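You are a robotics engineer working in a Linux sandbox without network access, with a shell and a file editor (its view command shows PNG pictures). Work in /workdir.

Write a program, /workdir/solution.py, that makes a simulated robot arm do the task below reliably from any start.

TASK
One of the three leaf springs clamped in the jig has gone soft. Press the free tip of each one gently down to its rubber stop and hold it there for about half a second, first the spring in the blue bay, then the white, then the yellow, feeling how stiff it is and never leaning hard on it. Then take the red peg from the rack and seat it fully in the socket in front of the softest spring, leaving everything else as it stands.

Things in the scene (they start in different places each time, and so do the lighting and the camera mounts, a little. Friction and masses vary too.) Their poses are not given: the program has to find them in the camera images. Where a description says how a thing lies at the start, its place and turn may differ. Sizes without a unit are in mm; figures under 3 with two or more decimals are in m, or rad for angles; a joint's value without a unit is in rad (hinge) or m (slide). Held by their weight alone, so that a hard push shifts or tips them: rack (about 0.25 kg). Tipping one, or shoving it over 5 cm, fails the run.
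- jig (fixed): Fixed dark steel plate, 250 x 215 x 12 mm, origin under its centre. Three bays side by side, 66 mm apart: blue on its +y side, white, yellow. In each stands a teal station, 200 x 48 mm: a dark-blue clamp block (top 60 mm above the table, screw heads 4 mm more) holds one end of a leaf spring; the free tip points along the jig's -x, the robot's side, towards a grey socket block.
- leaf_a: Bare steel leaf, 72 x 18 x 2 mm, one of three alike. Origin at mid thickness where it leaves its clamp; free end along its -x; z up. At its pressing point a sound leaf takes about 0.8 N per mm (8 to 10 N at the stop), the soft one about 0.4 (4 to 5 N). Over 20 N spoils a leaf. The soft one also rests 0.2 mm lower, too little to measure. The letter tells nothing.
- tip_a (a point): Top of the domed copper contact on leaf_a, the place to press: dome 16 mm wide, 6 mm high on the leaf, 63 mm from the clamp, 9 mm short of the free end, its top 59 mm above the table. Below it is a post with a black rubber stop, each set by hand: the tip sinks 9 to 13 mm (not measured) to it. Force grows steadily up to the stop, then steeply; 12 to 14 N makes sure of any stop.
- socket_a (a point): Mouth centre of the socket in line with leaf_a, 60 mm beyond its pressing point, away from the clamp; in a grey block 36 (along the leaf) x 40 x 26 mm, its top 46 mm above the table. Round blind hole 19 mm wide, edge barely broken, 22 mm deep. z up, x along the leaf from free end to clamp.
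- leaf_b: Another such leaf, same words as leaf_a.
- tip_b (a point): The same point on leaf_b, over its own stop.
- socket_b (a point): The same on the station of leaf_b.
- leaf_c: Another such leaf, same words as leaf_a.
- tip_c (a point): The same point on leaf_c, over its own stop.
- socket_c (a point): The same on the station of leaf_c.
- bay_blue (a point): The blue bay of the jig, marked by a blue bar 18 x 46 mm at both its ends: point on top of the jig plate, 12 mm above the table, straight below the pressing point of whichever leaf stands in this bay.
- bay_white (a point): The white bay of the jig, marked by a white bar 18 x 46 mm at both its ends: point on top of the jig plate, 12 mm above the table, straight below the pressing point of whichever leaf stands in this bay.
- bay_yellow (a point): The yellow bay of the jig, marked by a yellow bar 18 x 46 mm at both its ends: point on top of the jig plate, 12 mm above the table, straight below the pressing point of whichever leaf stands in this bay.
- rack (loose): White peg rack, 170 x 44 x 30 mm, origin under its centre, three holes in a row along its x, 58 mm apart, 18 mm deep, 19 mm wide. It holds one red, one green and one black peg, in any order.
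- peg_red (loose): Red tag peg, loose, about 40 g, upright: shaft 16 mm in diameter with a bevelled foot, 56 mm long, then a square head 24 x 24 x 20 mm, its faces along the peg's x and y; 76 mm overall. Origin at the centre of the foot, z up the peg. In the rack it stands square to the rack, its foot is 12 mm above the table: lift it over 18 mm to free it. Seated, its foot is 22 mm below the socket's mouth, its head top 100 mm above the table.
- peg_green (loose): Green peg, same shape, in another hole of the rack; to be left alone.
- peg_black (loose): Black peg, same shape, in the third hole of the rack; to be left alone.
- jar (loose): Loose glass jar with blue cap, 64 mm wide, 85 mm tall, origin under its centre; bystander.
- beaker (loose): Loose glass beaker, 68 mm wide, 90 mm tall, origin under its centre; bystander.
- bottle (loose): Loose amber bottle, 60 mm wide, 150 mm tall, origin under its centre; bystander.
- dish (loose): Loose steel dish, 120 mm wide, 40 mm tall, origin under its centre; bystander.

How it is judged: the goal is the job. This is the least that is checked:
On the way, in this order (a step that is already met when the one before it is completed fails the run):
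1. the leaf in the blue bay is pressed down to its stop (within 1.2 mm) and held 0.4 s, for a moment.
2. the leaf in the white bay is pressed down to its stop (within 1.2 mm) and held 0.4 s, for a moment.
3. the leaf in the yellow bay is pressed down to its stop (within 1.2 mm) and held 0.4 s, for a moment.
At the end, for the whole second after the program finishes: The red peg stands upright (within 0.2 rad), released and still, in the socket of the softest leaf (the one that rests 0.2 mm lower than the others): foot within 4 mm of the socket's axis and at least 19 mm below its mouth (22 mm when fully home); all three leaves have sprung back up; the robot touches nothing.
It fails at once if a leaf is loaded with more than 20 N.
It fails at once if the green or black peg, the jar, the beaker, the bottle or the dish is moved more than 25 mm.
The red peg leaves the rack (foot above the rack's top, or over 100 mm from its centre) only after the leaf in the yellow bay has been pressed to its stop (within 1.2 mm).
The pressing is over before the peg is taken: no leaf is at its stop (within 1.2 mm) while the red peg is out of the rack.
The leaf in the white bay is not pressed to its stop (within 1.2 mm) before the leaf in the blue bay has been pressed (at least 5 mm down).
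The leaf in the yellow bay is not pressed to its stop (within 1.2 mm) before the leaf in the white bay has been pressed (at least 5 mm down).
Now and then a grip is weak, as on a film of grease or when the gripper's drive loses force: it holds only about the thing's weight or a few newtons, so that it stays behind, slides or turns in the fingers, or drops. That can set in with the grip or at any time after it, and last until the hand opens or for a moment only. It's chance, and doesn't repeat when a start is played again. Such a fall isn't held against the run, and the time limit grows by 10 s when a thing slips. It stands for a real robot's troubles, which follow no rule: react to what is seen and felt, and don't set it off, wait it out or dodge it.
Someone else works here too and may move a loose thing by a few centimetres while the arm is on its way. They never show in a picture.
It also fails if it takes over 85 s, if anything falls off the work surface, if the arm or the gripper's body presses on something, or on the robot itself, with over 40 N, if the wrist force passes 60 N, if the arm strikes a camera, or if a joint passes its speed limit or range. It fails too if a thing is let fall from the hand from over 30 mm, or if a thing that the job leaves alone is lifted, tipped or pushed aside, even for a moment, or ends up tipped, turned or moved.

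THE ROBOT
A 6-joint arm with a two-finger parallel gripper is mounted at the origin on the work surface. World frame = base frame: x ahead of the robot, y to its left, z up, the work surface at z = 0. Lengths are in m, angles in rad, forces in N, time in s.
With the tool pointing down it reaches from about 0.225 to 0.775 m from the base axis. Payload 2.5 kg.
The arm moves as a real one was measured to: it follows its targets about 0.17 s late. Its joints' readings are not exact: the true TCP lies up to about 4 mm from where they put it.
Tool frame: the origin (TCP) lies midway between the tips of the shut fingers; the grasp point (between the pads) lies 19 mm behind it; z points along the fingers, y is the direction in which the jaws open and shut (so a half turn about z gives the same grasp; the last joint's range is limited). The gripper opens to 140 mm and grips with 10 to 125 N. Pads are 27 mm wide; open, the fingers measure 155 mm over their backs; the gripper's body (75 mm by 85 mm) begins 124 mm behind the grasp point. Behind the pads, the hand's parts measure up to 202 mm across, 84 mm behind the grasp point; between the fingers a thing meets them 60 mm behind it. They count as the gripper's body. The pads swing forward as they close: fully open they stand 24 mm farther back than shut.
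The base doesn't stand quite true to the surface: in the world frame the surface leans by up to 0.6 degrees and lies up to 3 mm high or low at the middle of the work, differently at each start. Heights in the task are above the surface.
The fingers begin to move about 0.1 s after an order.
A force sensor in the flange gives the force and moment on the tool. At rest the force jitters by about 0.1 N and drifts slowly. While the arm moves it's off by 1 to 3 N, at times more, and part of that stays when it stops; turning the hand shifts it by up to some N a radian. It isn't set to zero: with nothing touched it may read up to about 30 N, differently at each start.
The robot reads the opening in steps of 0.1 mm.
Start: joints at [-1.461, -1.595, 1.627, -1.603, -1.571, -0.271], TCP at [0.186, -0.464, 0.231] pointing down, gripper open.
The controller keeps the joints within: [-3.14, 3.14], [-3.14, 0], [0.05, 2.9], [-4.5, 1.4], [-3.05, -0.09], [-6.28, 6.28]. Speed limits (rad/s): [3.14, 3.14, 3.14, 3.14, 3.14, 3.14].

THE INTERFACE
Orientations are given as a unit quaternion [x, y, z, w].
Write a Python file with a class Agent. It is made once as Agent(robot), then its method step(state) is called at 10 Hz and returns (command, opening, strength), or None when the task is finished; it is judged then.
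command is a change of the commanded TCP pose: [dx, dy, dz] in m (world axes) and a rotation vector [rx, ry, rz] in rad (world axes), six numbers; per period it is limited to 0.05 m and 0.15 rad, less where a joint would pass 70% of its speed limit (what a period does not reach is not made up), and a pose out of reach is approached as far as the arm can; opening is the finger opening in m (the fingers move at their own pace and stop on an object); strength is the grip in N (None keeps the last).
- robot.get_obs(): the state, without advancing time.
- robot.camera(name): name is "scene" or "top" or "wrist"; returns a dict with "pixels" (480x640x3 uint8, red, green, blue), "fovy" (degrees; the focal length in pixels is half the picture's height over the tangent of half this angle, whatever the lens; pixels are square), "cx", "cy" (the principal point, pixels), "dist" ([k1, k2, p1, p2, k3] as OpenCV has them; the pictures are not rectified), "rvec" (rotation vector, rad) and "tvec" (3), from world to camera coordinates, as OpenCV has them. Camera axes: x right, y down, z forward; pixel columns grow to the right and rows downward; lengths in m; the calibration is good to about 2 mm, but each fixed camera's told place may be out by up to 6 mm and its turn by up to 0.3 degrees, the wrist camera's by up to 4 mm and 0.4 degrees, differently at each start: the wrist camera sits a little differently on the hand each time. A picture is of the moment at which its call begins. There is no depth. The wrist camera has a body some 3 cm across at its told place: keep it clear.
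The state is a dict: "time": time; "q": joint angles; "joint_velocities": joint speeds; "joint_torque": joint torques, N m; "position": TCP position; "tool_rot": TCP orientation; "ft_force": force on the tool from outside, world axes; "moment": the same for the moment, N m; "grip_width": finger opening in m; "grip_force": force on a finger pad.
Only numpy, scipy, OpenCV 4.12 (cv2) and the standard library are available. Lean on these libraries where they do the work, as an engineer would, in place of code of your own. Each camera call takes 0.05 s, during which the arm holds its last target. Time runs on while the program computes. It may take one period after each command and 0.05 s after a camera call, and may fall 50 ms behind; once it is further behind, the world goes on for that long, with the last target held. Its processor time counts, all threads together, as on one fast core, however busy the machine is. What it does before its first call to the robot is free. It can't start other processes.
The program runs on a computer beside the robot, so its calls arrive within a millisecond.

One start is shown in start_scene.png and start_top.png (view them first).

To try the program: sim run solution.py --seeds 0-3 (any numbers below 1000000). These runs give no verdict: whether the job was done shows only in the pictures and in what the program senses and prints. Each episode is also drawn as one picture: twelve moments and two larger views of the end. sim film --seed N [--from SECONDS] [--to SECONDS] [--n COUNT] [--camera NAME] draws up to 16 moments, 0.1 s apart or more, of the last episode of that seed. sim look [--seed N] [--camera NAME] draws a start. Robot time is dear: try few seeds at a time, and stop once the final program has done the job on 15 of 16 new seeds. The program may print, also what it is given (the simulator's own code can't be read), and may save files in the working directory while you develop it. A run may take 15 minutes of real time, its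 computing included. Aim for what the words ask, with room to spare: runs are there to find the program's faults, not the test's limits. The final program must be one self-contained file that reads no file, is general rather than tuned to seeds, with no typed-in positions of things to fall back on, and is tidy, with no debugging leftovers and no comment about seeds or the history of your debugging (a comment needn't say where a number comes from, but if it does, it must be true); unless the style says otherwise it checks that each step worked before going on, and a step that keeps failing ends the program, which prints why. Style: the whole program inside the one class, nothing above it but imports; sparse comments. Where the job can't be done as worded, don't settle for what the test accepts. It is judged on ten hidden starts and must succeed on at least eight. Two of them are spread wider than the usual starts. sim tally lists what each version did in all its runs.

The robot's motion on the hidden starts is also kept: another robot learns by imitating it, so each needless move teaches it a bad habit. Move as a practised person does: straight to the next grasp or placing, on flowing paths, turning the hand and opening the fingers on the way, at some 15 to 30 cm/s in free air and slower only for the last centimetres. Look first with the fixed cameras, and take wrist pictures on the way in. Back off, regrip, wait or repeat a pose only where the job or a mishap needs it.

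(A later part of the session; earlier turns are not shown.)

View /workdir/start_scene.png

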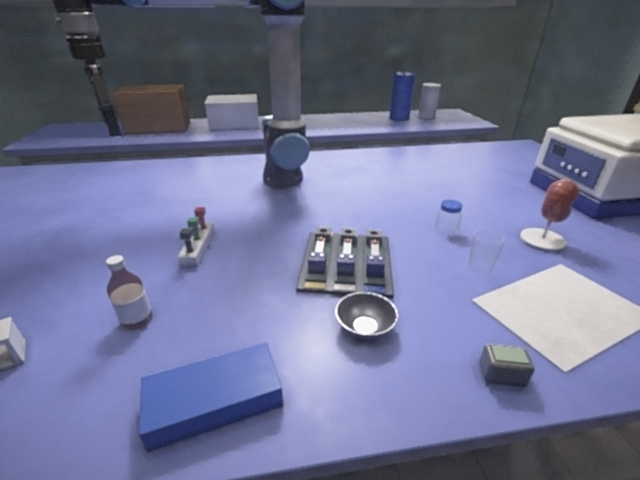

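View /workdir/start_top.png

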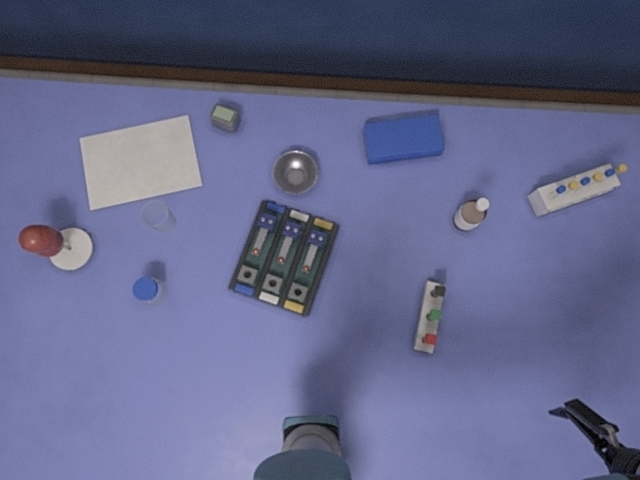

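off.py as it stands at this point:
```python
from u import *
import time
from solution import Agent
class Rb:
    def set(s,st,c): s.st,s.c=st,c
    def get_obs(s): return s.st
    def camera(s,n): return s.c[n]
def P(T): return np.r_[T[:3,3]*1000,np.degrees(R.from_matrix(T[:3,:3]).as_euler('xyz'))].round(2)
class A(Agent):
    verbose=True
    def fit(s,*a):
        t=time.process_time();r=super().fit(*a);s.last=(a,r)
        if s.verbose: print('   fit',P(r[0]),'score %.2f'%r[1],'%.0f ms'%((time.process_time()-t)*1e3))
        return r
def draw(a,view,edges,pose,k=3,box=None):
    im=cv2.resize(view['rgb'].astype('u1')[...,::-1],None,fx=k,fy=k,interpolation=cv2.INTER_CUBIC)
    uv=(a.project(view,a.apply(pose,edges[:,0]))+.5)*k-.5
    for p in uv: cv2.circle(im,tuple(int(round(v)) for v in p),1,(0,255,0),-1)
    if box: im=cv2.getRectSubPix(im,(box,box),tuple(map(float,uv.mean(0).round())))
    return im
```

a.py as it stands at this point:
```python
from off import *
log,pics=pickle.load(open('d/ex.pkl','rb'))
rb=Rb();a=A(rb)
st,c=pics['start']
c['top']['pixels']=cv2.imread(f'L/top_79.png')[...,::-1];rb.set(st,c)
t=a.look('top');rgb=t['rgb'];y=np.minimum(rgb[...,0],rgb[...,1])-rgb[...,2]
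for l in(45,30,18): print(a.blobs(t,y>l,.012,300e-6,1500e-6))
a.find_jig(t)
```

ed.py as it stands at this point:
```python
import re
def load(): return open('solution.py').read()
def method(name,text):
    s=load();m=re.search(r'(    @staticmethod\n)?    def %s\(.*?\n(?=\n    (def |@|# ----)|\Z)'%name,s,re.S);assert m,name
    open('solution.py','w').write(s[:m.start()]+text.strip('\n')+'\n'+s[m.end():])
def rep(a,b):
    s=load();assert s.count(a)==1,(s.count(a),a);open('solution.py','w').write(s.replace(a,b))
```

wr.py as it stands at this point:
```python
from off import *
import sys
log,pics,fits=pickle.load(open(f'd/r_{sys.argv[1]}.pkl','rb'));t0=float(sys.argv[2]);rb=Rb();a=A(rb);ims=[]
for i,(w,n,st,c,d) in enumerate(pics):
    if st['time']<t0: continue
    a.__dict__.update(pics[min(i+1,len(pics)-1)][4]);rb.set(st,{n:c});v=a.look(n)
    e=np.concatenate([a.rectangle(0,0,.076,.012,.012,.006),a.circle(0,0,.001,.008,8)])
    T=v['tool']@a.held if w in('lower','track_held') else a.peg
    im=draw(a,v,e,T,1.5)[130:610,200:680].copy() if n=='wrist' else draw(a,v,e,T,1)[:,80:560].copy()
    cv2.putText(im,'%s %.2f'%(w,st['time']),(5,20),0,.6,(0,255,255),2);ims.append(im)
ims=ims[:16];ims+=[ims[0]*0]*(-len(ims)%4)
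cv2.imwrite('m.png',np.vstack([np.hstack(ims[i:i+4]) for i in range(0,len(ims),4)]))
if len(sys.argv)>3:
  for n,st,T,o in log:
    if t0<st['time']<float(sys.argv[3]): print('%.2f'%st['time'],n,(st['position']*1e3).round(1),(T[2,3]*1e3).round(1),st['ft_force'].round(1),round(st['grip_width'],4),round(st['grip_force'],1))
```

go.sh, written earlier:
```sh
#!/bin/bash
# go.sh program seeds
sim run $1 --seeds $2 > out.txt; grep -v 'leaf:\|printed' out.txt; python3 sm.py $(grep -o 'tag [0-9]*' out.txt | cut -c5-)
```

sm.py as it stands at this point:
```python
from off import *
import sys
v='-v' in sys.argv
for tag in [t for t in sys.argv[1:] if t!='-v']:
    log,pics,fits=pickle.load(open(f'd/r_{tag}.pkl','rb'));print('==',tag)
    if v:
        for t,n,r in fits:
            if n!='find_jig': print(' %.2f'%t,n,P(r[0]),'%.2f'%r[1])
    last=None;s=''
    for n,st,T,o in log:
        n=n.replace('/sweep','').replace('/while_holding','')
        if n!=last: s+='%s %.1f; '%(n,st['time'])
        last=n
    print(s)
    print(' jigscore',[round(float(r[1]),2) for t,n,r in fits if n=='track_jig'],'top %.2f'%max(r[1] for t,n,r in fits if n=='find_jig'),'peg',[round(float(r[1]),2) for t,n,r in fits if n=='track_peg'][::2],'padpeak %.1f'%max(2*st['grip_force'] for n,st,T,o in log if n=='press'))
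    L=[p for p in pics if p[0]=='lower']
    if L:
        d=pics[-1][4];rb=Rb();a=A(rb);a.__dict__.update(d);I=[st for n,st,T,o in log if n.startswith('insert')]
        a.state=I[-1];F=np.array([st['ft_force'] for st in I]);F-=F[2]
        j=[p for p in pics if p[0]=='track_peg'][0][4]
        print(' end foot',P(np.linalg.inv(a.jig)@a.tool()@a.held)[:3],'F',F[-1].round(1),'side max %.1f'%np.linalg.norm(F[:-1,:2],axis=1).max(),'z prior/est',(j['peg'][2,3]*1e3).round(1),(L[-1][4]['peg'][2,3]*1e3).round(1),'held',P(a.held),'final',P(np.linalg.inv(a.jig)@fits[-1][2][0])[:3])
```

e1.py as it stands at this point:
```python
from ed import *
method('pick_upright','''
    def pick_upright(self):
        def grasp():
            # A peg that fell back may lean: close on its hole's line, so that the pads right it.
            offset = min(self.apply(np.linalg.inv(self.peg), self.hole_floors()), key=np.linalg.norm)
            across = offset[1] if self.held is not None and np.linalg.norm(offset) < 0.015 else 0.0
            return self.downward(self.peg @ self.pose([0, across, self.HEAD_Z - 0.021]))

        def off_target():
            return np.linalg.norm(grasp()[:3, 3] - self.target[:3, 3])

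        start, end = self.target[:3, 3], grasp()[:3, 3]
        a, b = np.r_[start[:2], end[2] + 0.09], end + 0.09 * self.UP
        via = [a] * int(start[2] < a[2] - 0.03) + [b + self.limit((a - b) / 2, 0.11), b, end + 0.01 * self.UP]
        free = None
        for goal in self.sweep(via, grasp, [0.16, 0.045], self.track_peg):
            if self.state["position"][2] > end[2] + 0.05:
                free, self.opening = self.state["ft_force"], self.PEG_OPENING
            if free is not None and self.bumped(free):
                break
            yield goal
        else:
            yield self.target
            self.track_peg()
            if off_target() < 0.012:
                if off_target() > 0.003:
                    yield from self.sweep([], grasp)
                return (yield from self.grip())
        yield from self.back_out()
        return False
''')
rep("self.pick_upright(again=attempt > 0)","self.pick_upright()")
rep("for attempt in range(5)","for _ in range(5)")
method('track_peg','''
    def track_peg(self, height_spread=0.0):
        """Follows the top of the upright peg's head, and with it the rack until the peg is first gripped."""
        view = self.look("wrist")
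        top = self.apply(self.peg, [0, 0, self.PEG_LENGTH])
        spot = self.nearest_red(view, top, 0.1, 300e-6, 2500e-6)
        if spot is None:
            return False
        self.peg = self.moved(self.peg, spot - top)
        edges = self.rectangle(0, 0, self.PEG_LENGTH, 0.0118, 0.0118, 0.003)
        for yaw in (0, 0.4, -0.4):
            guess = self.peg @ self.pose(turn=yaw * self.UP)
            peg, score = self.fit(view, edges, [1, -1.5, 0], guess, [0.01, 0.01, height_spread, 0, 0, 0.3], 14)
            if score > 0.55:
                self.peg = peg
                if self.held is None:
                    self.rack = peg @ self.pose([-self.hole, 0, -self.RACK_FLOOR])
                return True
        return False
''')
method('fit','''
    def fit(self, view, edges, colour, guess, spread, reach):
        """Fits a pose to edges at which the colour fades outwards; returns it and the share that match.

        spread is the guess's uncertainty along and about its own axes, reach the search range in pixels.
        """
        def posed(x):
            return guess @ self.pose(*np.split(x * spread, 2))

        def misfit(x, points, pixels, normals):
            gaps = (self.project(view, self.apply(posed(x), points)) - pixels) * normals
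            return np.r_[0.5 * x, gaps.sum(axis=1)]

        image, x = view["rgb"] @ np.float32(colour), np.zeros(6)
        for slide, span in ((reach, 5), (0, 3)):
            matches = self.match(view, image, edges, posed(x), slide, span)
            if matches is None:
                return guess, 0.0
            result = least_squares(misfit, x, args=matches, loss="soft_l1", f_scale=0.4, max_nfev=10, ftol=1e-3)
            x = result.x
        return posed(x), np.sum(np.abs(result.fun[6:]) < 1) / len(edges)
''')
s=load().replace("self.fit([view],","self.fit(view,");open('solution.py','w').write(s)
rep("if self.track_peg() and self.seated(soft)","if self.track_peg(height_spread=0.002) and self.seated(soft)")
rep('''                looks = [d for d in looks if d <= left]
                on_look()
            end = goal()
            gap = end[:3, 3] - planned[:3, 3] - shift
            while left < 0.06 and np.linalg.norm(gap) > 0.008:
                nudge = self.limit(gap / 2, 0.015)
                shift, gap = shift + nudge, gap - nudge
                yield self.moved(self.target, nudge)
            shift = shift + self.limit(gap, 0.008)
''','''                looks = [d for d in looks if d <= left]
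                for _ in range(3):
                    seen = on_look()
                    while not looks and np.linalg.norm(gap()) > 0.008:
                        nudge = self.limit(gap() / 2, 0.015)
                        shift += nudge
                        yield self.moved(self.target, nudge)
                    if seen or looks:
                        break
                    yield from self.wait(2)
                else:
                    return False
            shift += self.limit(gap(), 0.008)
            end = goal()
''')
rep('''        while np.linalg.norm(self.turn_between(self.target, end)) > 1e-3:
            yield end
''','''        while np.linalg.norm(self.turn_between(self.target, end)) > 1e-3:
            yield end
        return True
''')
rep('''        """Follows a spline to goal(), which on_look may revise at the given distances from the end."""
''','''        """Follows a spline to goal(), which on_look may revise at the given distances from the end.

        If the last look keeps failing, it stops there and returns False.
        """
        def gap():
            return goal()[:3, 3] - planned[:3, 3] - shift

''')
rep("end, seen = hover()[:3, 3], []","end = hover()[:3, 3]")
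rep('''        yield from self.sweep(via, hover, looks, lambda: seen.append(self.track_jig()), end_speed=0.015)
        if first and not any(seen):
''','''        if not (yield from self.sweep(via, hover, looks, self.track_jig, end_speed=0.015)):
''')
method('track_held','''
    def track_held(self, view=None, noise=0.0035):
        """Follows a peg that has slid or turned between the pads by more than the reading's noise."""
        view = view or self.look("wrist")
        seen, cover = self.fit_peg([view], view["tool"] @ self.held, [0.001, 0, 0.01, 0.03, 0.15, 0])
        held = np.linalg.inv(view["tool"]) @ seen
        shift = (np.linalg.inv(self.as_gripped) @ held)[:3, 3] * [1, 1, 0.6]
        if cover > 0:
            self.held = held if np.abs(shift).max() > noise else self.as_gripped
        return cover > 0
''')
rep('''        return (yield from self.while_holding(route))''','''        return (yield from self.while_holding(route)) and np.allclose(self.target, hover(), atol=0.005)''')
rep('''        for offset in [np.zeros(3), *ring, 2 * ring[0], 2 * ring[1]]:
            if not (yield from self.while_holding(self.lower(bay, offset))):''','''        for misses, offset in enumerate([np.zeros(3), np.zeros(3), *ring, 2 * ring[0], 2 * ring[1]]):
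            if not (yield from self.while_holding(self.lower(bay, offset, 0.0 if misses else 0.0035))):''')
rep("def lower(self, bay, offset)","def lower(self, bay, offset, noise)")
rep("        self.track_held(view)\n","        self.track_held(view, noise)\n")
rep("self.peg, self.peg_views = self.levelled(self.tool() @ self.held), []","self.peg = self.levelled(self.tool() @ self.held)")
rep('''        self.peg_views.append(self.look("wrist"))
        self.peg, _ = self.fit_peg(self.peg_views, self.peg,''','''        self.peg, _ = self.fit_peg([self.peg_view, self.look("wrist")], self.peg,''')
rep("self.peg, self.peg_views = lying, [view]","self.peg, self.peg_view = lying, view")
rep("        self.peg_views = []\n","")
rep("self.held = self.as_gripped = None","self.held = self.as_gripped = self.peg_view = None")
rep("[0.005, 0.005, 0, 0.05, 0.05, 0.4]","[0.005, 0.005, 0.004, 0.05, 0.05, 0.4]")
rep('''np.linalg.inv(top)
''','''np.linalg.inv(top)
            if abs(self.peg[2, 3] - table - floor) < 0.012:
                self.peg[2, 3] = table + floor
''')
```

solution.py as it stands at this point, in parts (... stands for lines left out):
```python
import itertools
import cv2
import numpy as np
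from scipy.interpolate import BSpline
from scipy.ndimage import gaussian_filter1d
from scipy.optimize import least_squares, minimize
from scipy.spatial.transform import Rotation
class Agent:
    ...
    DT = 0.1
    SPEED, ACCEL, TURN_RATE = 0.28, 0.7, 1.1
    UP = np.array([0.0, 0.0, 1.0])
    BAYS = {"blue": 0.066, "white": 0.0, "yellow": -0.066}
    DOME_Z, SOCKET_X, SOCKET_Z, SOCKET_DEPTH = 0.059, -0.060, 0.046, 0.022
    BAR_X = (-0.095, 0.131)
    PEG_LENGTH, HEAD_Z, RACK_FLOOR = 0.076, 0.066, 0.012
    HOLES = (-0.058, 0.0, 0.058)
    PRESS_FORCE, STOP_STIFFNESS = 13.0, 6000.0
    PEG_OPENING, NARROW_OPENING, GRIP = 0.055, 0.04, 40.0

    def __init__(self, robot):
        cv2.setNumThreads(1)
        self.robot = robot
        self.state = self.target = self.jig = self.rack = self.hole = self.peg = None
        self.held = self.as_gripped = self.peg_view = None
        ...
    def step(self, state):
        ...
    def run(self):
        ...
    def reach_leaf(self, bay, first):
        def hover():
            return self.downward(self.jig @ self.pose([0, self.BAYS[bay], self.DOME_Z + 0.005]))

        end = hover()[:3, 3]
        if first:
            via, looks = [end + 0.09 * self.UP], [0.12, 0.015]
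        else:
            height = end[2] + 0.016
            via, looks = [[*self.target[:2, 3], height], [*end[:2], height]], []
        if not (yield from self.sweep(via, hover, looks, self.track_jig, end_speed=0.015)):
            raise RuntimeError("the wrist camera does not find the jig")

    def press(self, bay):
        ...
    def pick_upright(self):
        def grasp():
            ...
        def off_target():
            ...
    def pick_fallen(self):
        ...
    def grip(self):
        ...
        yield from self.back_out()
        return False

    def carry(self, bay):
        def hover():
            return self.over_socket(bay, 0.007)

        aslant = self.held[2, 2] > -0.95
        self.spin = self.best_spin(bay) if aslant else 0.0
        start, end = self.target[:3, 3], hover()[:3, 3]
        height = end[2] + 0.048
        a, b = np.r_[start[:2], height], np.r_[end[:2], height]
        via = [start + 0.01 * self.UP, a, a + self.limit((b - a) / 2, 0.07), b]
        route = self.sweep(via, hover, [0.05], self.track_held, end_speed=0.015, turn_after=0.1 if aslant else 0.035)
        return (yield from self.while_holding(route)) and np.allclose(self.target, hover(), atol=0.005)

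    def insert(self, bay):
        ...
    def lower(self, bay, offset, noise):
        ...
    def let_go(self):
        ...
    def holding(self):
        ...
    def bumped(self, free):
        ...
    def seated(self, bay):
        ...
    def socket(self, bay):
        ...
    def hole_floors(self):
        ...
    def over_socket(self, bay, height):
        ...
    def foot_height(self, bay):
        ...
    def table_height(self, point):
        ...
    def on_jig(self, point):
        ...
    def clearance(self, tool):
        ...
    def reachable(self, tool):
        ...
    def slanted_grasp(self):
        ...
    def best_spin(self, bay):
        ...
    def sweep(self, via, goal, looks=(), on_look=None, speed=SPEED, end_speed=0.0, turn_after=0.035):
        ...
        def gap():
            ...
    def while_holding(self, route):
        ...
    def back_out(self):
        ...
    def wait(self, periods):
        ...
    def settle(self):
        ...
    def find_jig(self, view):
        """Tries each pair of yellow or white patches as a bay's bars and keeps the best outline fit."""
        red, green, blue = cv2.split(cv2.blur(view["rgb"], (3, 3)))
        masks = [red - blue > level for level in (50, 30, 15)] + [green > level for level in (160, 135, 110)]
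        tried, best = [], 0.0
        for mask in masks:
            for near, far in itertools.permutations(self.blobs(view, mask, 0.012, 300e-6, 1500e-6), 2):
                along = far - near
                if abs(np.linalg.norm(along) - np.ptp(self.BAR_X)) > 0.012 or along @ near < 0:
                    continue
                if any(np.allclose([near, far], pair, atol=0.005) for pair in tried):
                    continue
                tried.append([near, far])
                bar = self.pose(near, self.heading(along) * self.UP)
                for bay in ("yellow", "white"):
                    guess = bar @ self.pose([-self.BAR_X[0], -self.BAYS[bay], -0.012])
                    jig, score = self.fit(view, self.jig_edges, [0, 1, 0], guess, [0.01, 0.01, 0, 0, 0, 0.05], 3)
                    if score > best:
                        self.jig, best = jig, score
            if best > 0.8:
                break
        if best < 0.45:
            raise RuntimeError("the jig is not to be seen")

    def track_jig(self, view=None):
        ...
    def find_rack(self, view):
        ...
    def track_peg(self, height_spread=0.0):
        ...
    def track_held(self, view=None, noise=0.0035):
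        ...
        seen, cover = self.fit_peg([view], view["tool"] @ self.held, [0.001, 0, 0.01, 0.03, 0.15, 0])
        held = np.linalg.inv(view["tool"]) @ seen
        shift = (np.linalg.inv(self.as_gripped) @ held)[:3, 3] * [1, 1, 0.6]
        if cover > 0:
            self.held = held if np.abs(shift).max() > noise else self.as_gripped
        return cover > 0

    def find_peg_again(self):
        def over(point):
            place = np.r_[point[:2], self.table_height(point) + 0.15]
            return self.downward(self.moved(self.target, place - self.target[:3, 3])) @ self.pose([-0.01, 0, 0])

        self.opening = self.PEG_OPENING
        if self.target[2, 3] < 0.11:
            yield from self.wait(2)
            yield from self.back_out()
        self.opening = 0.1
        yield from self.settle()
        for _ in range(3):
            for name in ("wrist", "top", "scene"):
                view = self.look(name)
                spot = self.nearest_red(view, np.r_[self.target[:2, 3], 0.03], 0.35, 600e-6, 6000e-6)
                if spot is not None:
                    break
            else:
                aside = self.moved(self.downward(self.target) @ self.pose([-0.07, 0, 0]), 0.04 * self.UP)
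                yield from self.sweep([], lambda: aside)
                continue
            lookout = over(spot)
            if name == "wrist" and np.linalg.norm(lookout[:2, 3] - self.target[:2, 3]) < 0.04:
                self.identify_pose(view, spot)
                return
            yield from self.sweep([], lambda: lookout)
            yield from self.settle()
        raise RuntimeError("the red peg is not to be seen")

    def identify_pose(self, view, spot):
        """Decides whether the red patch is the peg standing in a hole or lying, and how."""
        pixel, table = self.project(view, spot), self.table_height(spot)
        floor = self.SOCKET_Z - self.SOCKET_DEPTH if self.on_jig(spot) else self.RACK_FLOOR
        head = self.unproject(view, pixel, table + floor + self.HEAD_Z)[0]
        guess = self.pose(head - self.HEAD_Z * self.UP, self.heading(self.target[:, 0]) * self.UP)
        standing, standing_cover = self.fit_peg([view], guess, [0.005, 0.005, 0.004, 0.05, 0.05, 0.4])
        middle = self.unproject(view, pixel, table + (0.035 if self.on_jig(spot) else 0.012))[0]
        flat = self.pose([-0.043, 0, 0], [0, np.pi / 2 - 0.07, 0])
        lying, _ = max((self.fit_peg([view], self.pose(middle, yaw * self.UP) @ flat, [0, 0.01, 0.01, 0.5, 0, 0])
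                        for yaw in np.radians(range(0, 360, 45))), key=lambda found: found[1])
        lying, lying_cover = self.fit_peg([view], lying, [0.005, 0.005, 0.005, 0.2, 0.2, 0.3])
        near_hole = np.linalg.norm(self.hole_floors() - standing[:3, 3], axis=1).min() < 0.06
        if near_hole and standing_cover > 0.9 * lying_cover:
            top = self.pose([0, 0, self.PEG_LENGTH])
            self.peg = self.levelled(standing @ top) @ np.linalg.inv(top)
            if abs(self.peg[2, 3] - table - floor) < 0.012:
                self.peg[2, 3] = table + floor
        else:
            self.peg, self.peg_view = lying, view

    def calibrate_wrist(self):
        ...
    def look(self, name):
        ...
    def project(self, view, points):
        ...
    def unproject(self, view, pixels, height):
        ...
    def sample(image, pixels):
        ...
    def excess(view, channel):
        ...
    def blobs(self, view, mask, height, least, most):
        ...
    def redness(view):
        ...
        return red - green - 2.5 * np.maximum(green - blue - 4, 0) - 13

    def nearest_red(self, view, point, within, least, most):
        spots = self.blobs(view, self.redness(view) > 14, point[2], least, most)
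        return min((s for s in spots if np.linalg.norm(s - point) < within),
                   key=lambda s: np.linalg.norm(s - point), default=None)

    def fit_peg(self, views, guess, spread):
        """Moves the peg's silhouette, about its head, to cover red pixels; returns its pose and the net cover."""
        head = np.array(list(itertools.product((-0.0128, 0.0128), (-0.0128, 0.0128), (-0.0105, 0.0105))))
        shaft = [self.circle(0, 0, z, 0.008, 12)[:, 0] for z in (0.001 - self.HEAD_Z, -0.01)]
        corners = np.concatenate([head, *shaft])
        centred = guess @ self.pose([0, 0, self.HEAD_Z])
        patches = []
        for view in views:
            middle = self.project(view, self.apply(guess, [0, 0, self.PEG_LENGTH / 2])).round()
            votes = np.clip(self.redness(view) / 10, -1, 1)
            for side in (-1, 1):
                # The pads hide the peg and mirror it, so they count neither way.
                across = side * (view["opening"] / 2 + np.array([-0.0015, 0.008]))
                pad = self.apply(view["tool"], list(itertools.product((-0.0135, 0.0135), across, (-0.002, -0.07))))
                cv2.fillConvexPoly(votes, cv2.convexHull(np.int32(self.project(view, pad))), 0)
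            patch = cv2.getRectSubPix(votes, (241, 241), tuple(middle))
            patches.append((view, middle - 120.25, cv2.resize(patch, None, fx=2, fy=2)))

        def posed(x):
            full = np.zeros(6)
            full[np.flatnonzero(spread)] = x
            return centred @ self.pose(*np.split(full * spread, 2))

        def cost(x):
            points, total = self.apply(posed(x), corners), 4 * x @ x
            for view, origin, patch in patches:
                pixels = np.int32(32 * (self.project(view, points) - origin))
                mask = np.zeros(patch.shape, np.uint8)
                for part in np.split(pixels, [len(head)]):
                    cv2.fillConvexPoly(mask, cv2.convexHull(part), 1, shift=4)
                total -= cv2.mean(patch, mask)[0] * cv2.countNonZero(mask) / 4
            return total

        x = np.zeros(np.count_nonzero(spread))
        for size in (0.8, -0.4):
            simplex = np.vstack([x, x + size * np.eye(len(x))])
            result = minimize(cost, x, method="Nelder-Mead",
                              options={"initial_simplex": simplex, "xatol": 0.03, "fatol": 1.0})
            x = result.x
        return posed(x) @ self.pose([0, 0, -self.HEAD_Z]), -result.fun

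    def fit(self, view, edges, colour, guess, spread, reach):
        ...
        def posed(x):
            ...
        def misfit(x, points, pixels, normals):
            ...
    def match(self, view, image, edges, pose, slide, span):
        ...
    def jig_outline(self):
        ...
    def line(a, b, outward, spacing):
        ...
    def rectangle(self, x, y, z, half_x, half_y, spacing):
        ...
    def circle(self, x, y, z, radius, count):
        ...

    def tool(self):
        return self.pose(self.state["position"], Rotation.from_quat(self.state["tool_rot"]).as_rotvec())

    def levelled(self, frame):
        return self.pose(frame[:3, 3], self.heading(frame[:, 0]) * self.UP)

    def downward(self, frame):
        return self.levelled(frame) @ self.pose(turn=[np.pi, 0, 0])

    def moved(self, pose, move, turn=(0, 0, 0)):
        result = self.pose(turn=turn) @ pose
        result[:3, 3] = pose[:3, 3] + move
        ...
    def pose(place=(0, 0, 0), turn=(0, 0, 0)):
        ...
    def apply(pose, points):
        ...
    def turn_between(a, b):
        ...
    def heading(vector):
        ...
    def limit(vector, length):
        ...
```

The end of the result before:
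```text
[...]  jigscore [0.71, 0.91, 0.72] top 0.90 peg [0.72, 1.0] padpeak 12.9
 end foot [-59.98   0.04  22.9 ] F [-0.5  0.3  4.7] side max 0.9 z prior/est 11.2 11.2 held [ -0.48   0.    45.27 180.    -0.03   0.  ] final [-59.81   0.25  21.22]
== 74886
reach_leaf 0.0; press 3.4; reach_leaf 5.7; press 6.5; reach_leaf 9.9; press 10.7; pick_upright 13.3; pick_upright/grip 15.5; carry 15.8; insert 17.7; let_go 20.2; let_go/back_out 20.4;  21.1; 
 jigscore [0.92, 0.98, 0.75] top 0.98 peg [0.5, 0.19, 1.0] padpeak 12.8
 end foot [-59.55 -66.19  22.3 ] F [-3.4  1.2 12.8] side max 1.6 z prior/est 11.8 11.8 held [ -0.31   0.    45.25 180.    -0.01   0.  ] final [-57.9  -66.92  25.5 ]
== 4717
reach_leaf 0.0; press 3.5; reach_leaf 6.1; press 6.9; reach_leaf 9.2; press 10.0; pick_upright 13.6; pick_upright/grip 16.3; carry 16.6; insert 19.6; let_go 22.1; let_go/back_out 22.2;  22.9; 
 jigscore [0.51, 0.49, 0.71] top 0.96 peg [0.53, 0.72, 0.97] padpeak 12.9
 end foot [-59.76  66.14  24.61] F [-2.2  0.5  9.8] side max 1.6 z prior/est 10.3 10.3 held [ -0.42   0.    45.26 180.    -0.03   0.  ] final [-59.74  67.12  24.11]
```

```bash
cd /workdir; sed -i "s/if n=='track_peg'\]\[::2\]/if n=='track_peg']/" sm.py; cat > a.py <<'E'
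from off import *
log,pics,fits=pickle.load(open('d/r_4717.pkl','rb'));rb=Rb();a=A(rb);ims=[]
for i,(w,n,st,c,d) in enumerate(pics):
    if w=='track_jig':
        a.__dict__.update(pics[i+1][4]);rb.set(st,{n:c});v=a.look(n);ims.append(draw(a,v,a.jig_edges,a.jig,2.5,950))
cv2.imwrite('m2.png',np.hstack(ims))
for t,n,r in fits:
    if n=='track_jig':print(P(r[0]))
E
python3 a.py
cat > tamper.py <<'E'

Dev = Agent
class Agent(Dev):
    k = None
    def find_rack(s, v):
        Dev.find_rack(s, v)
        if MODE == 'stay': s.peg = s.moved(s.peg, [0.02, 0.025, 0], [0, 0, 0.2]); s.skip = 1
    skip = 0
    def track_peg(s, **k):
        if s.skip: s.skip = 0; return False
        return Dev.track_peg(s, **k)
    def tamper(s, out, names):
        p = s.state['position']
        if s.k is None and 'carry' in names:
            d = np.linalg.norm(p[:2] - s.peg[:2, 3])
            if {'stay': p[2] > s.peg[2, 3] + 0.046, 'table': d > 0.035, 'jig': s.on_jig(p), 'slide': d > 0.02}[MODE]: s.k = 0
        if s.k is not None:
            s.k += 1
            if s.k <= (1 if MODE == 'slide' else 3): return out[0], (0.0243 if MODE == 'slide' else 0.027), out[2]
        return out
E
mk(){ (cat solution.py devtail.py; echo "MODE='$1'"; cat tamper.py) > dev_$1.py; }; declare -f mk > mk.sh
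mk stay; mk table; ./go.sh dev_stay.py 12; ./go.sh dev_table.py 13-14
```

View /workdir/m2.png

```text
[482.69 184.16  -4.26   0.06  -0.34 -16.04]
[482.11 184.02  -3.99  -0.24  -0.21 -16.32]
[480.54 181.91  -4.3   -0.02   0.02 -16.25]
seed 12: ran (27.85 s, 0.3 s of it while the program computed)
  peaks (forces smoothed over 0.04 s; joint_speed as a share of its limit): {'wrist_N': 13.87, 'joint_speed': 0.27}
    Looking again: the peg slipped out of the fingers
    The red peg is seated in the yellow bay
    tag 82234
seed 12 drawn, picture: /workdir/pics/film_16_12.png
1 run
== 82234
reach_leaf 0.0; press 3.6; reach_leaf 7.3; press 8.1; reach_leaf 10.4; press 11.2; pick_upright 13.9; pick_upright/grip 16.5; carry 16.9; find_peg_again/settle/wait 17.8; find_peg_again 18.1; find_peg_again/settle/wait 18.8; pick_upright 19.2; pick_upright/grip 20.8; carry 21.1; insert 23.1; let_go 25.7; let_go/back_out 25.9;  26.5; 
 jigscore [0.88, 0.96, 0.75] top 0.90 peg [0.84, 0.97, 1.0, 1.0, 1.0, 0.97] padpeak 12.8
 end foot [-59.81 -66.16  21.23] F [-2.4  0.8  9. ] side max 1.5 z prior/est 12.9 12.6 held [ -0.05   0.    45.27 180.    -0.02   0.  ] final [-59.81 -66.34  20.05]
seed 13: ran (36.19 s, 0.64 s of it while the program computed)
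  peaks (forces smoothed over 0.04 s; joint_speed as a share of its limit): {'wrist_N': 20.98, 'joint_speed': 0.47}
    Looking again: the peg slipped out of the fingers
    The peg met the socket's rim
    Looking again: the peg is not seen in its socket
    The red peg is seated in the white bay
    tag 97479
seed 14: ran (33.99 s, 0.34 s of it while the program computed)
  peaks (forces smoothed over 0.04 s; joint_speed as a share of its limit): {'wrist_N': 27.07, 'joint_speed': 0.58}
    Looking again: the peg slipped out of the fingers
    The peg met the socket's rim
    The peg met the socket's rim
    The red peg is seated in the yellow bay
    tag 19458
seed 13 drawn, picture: /workdir/pics/film_18_13.png
seed 14 drawn, picture: /workdir/pics/film_18_14.png
2 run
== 97479
reach_leaf 0.0; press 3.4; reach_leaf 6.8; press 7.6; reach_leaf 10.2; press 11.0; pick_upright 13.3; pick_upright/grip 15.6; carry 15.9; find_peg_again/settle/wait 17.6; find_peg_again 17.9; find_peg_again/settle/wait 18.6; pick_fallen 19.0; pick_fallen/settle/wait 21.3; pick_fallen 21.7; pick_fallen/grip 23.9; carry 24.1; insert 26.5; insert/wait 27.9; insert 28.1; let_go 30.3; let_go/back_out 30.5; find_peg_again/settle/wait 31.1; find_peg_again 31.6; find_peg_again/settle/wait 33.0; find_peg_again 33.4; find_peg_again/settle/wait 34.2;  34.6; 
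 jigscore [0.9, 0.94, 0.52, 0.51] top 0.96 peg [0.78, 1.0, 0.97, 0.5, 0.53, 0.25] padpeak 12.9
 end foot [-59.73   0.13  24.66] F [-0.8 -1.3  8.3] side max 2.7 z prior/est 12.3 12.4 held [  41.91   -0.33   36.51 -179.72   48.4    -0.  ] final [-64.16 -34.62  21.72]
== 19458
reach_leaf 0.0; press 3.4; reach_leaf 5.6; press 6.4; reach_leaf 9.8; press 10.6; pick_upright 13.1; pick_upright/grip 15.9; carry 16.2; find_peg_again/settle/wait 17.9; find_peg_again 18.2; find_peg_again/settle/wait 19.0; pick_fallen 19.4; pick_fallen/settle/wait 21.2; pick_fallen 21.6; pick_fallen/grip 23.7; carry 23.9; insert 26.4; insert/wait 27.6; insert 27.8; insert/wait 29.3; insert 29.5; let_go 31.8; let_go/back_out 32.0;  32.6; 
 jigscore [0.78, 0.99, 0.51, 0.48, 0.5] top 0.94 peg [0.31, 0.22, 0.38, 1.0, 0.91, 0.91] padpeak 12.9
 end foot [-58.62 -68.54  25.47] F [-0.2 -0.9  7.1] side max 6.2 z prior/est 8.6 13.4 held [  38.69   -0.32   32.59 -179.74   45.64   -0.03] final [-55.31 -74.55  14.39]
```

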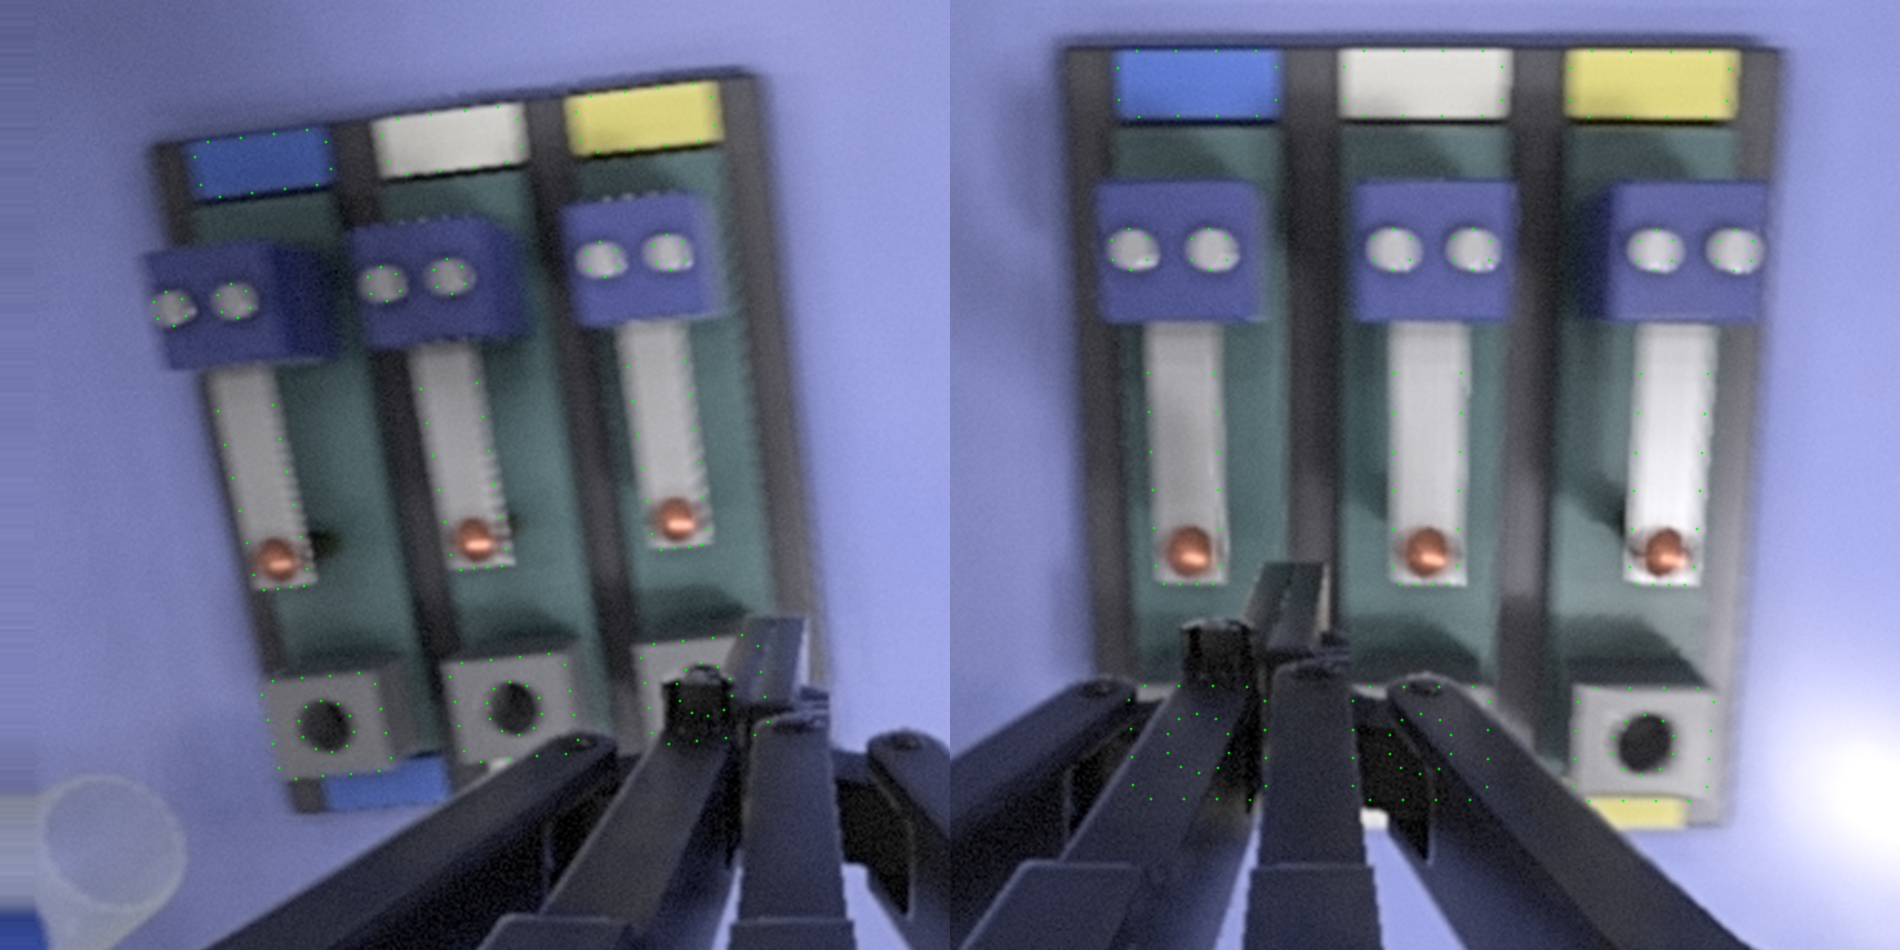

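```bash
cd /workdir; python3 -c "
from ed import *
rep('via, looks = [end + 0.09 * self.UP], [0.12, 0.015]','via, looks = [end + 0.1 * self.UP, end + 0.04 * self.UP], [0.1, 0.002]')"
python3 wr.py 19458 17; cp m.png m2.png; python3 wr.py 97479 17; sim film --seed 13 --from 16.3 --to 32 --n 16
```

View /workdir/m.png

View /workdir/pics/film_18_14.png

```text
picture: /workdir/pics/part_0_13.png
```

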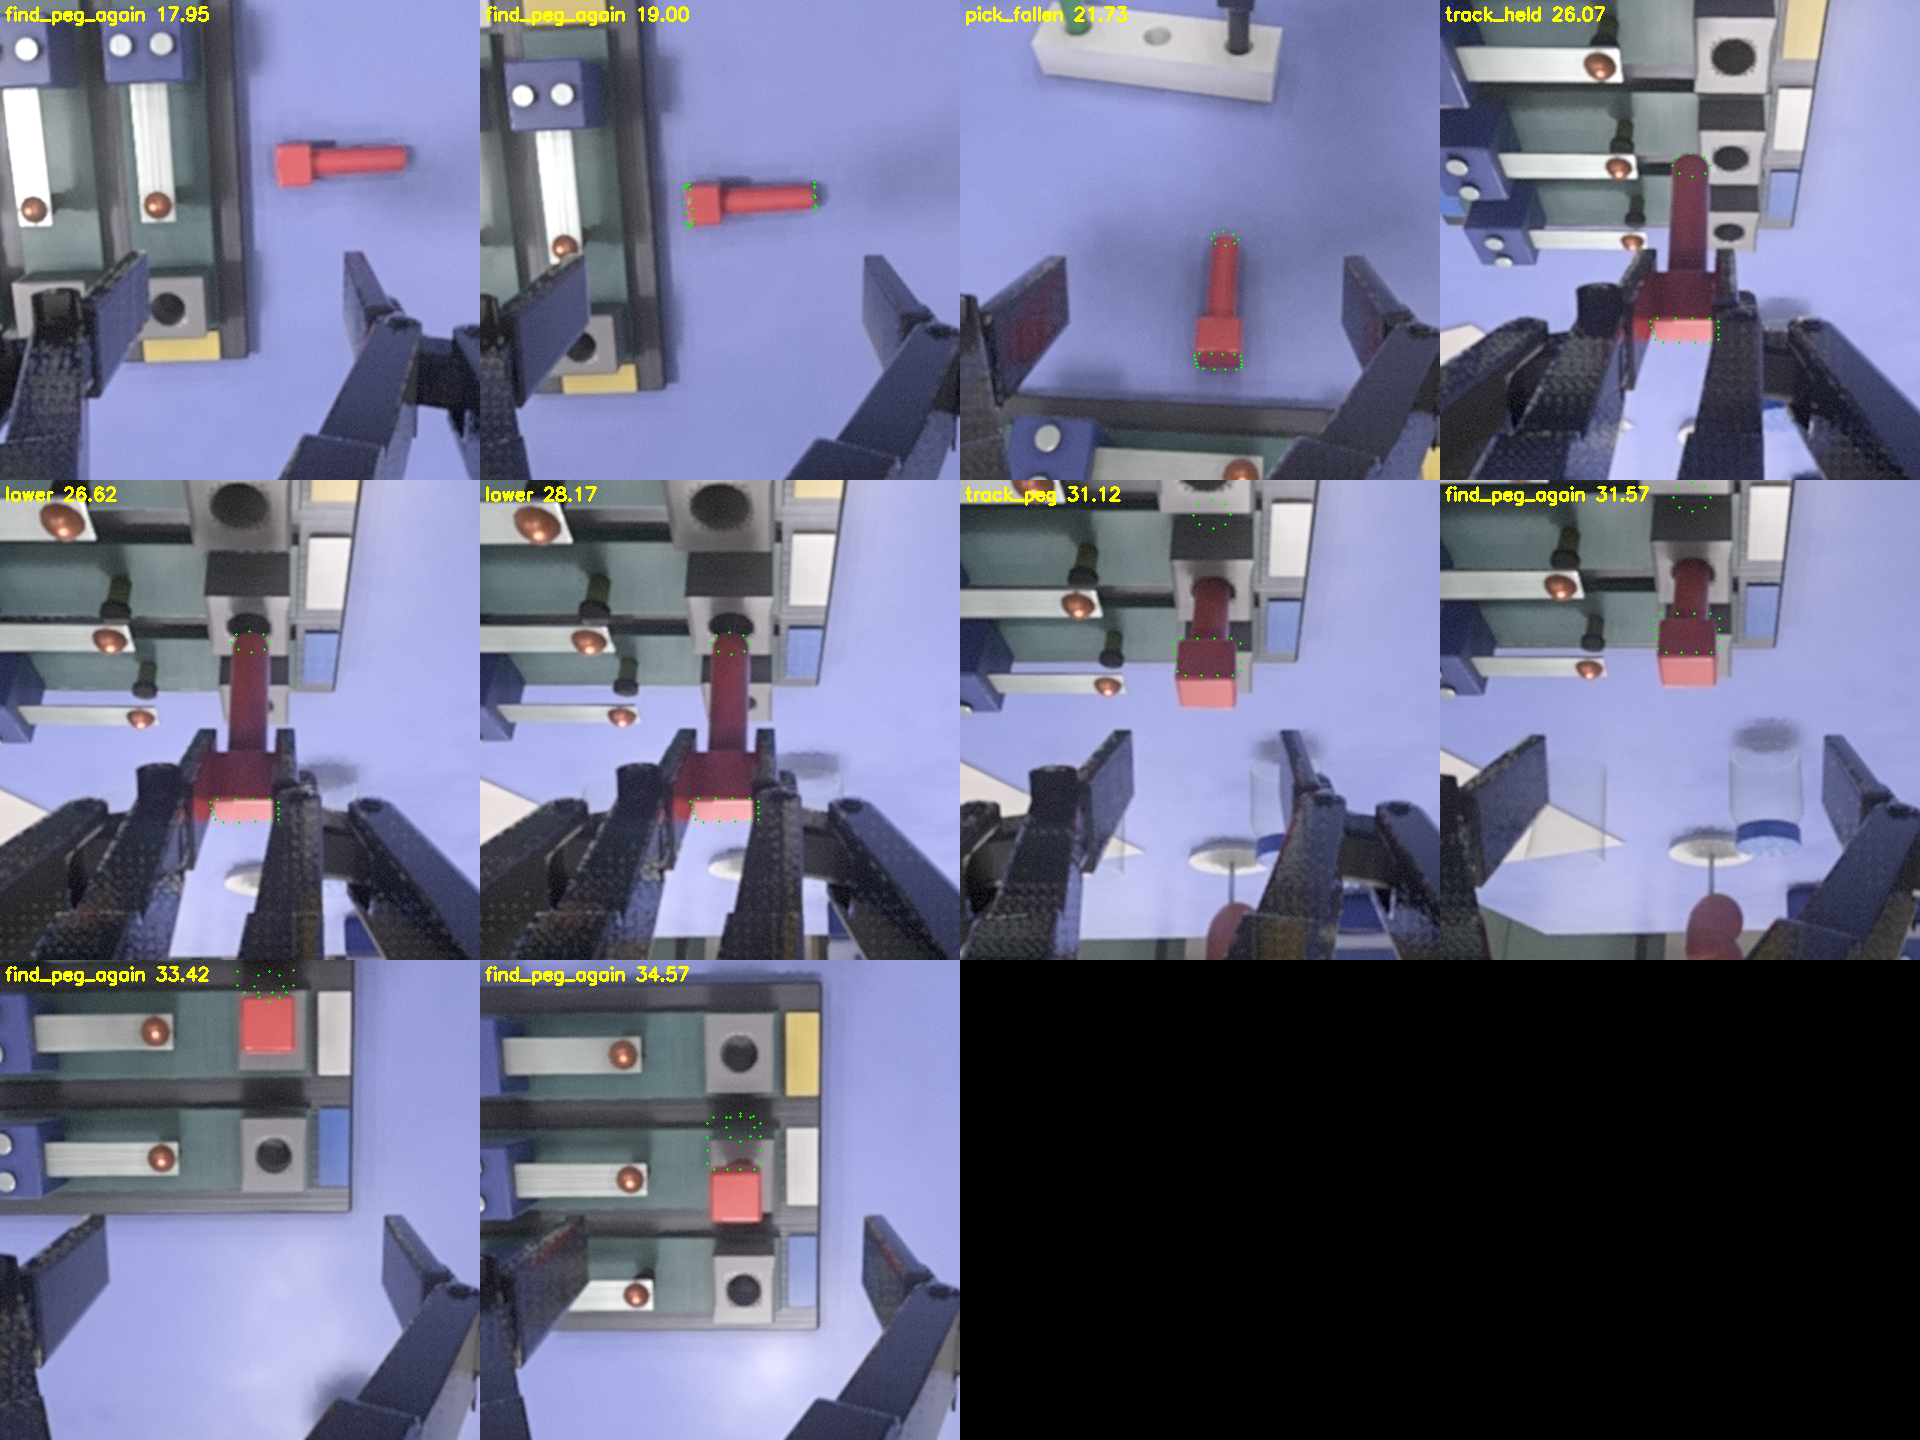

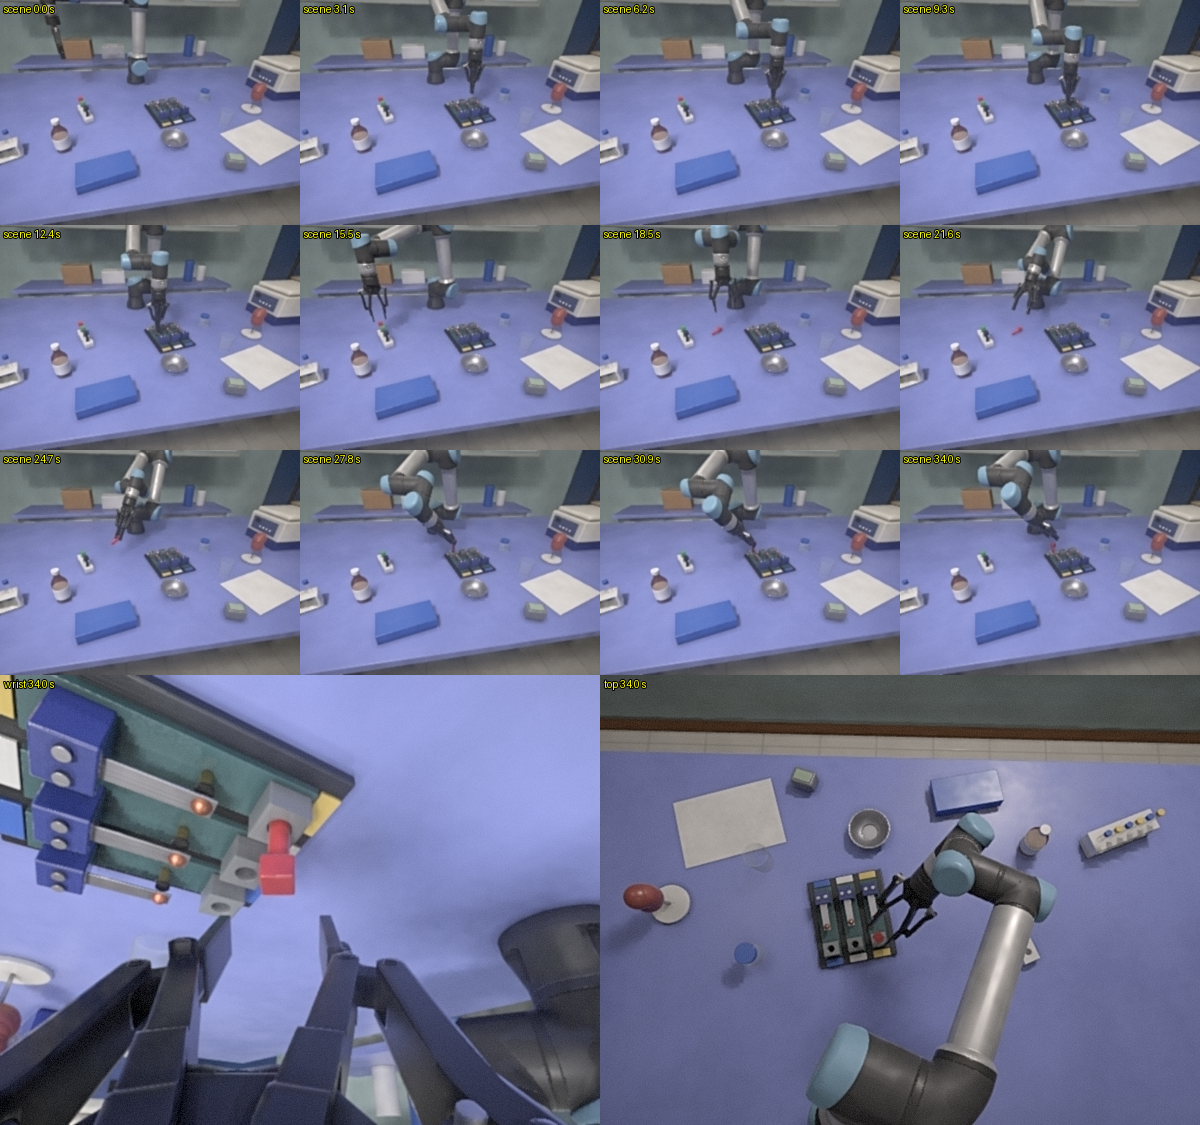

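```bash
cd /workdir; cat > e1.py <<'E'
from ed import *
rep("if self.track_peg(height_spread=0.002) and self.seated(soft)","if self.see_placed_peg() and self.seated(soft)")
rep("def track_peg(self, height_spread=0.0)","def track_peg(self)")
rep("0.01, 0.01, height_spread,","0.01, 0.01, 0,")
rep('''    def find_peg_again(self):''','''    def see_placed_peg(self):
        spread = [0.004, 0.004, 0.005, 0.05, 0.05, 0.2]
        peg, cover = self.fit_peg([self.look("wrist")], self.peg, spread, buried=self.SOCKET_DEPTH)
        self.peg = self.righted(peg)
        return cover > 400

    def find_peg_again(self):''')
rep("def fit_peg(self, views, guess, spread)","def fit_peg(self, views, guess, spread, buried=0.001)")
rep("(0.001 - self.HEAD_Z, -0.01)","(buried - self.HEAD_Z, -0.01)")
rep('''            top = self.pose([0, 0, self.PEG_LENGTH])
            self.peg = self.levelled(standing @ top) @ np.linalg.inv(top)
''','''            self.peg = self.righted(standing)
''')
rep('''    def downward(self''','''    def righted(self, peg):
        """The upright peg whose top lies where this one's does."""
        top = self.pose([0, 0, self.PEG_LENGTH])
        return self.levelled(peg @ top) @ np.linalg.inv(top)

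    def downward(self''')
rep('''        for _ in range(3):
            for name in''','''        for _ in range(4):
            for name in''')
rep(" and np.allclose(self.target, hover(), atol=0.005)","")
rep('''        aslant = self.held''','''        def check_peg():
            self.track_held(self.look("wrist"), self.HELD_NOISE)
            return self.holding()

        aslant = self.held''')
rep("[0.05], self.track_held,","[0.05], check_peg,")
rep("def track_held(self, view=None, noise=0.0035)","def track_held(self, view, noise)")
rep('''noise."""
        view = view or self.look("wrist")
''','''noise."""
''')
rep("        return cover > 0\n","")
rep("0.0 if misses else 0.0035","0.0 if misses else self.HELD_NOISE")
rep("    PEG_OPENING, NARROW","    HELD_NOISE = 0.0035\n    PEG_OPENING, NARROW")
E
python3 e1.py; sed -i "s/,'final',P(np.linalg.inv(a.jig)@fits\[-1\]\[2\]\[0\])\[:3\]//" sm.py
cat >> devtail.py <<'E'
    def seated(s, bay):
        print('seat offset', (s.apply(np.linalg.inv(s.socket(bay)), s.peg[:3, 3]) * 1e3).round(1)); return Base.seated(s, bay)
E
. ./mk.sh; mk jig; mk slide; ./go.sh dev_jig.py 15-17; ./go.sh dev_slide.py 18
```

```text
seed 15: ran (18.45 s, 0.3 s of it while the program computed)
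  peaks (forces smoothed over 0.04 s; joint_speed as a share of its limit): {'wrist_N': 13.92, 'joint_speed': 0.47}
    Looking again: the peg slipped out of the fingers
    seat offset [ 46.5 -72.1  -1.5]
    Giving up: the peg has fallen where the fingers cannot take it
    tag 53554
seed 16: ran (31.55 s, 0.4 s of it while the program computed)
  peaks (forces smoothed over 0.04 s; joint_speed as a share of its limit): {'wrist_N': 14.04, 'joint_speed': 0.44}
    Looking again: the peg slipped out of the fingers
    seat offset [ -8.1 -96.5  28.2]
    seat offset [  0.1  -1.  -18.6]
    The red peg is seated in the blue bay
    tag 61760
seed 17: ran (34.16 s, 0.41 s of it while the program computed)
  peaks (forces smoothed over 0.04 s; joint_speed as a share of its limit): {'wrist_N': 16.7, 'joint_speed': 0.42}
    Looking again: the peg slipped out of the fingers
    seat offset [-79.5   8.4 -24.6]
    The peg met the socket's rim
    seat offset [ -2.1   0.7 -24. ]
    The red peg is seated in the blue bay
    tag 7575
seed 15 drawn, picture: /workdir/pics/film_21_15.png
seed 16 drawn, picture: /workdir/pics/film_21_16.png
seed 17 drawn, picture: /workdir/pics/film_21_17.png
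3 run
== 53554
reach_leaf 0.0; press 3.6; reach_leaf 5.8; press 6.6; reach_leaf 9.5; press 10.3; pick_upright 12.0; pick_upright/grip 14.0; carry 14.3; find_peg_again/settle/wait 16.4;  16.8; 
 jigscore [0.57, 0.95] top 0.98 peg [0.78, 0.75, 1.0] padpeak 12.9
== 61760
reach_leaf 0.0; press 3.9; reach_leaf 6.6; press 7.4; reach_leaf 11.0; press 11.8; pick_upright 14.1; pick_upright/grip 16.5; carry 16.9; find_peg_again/settle/wait 19.3; pick_fallen 19.7; pick_fallen/settle/wait 22.1; pick_fallen 22.6; pick_fallen/grip 24.7; carry 24.9; insert 27.4; let_go 29.4; let_go/back_out 29.6;  30.2; 
 jigscore [0.93, 0.97, 0.34] top 0.87 peg [0.94, 1.0, 1.0] padpeak 12.9
 end foot [-59.91  66.26  25.87] F [-1.  -0.4  4.8] side max 1.6 z prior/est 15.5 63.3 held [ 48.91   0.73  30.65 179.4   48.11   0.04]
== 7575
reach_leaf 0.0; press 3.6; reach_leaf 6.3; press 7.1; reach_leaf 9.4; press 10.2; pick_upright 13.8; pick_upright/grip 16.2; carry 16.6; find_peg_again/settle/wait 19.0; find_peg_again 19.4; find_peg_again/settle/wait 20.4; pick_fallen 20.8; pick_fallen/settle/wait 22.5; pick_fallen 22.9; pick_fallen/grip 25.1; carry 25.3; insert 27.7; insert/wait 29.2; insert 29.4; let_go 32.0; let_go/back_out 32.2;  32.8; 
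 jigscore [0.86, 0.92, 0.44, 0.43] top 0.86 peg [0.81, 1.0, 1.0] padpeak 12.8
 end foot [-60.11  66.13  22.99] F [-0.5 -0.6  6.3] side max 2.4 z prior/est 10.8 10.4 held [  41.09   -0.07   38.87 -179.94   47.45   -0.  ]
seed 18: ran (21.8 s)
  peaks (forces smoothed over 0.04 s; joint_speed as a share of its limit): {'wrist_N': 13.91, 'joint_speed': 0.29}
    seat offset [  0.1  -1.4 -19.6]
    The red peg is seated in the blue bay
    tag 7323
seed 18 drawn, picture: /workdir/pics/film_22_18.png
1 run
== 7323
reach_leaf 0.0; press 3.5; reach_leaf 6.1; press 6.9; reach_leaf 9.0; press 9.8; pick_upright 13.1; pick_upright/grip 15.0; carry 15.3; insert 17.5; let_go 19.6; let_go/back_out 19.9;  20.4; 
 jigscore [0.75, 0.96, 0.74] top 0.94 peg [1.0, 1.0, 0.97] padpeak 12.9
 end foot [-60.    65.84  24.32] F [-0.4 -0.7  6.4] side max 1.3 z prior/est 12.1 12.1 held [  1.51   0.4   70.86 179.68   0.76  -0.  ]
```

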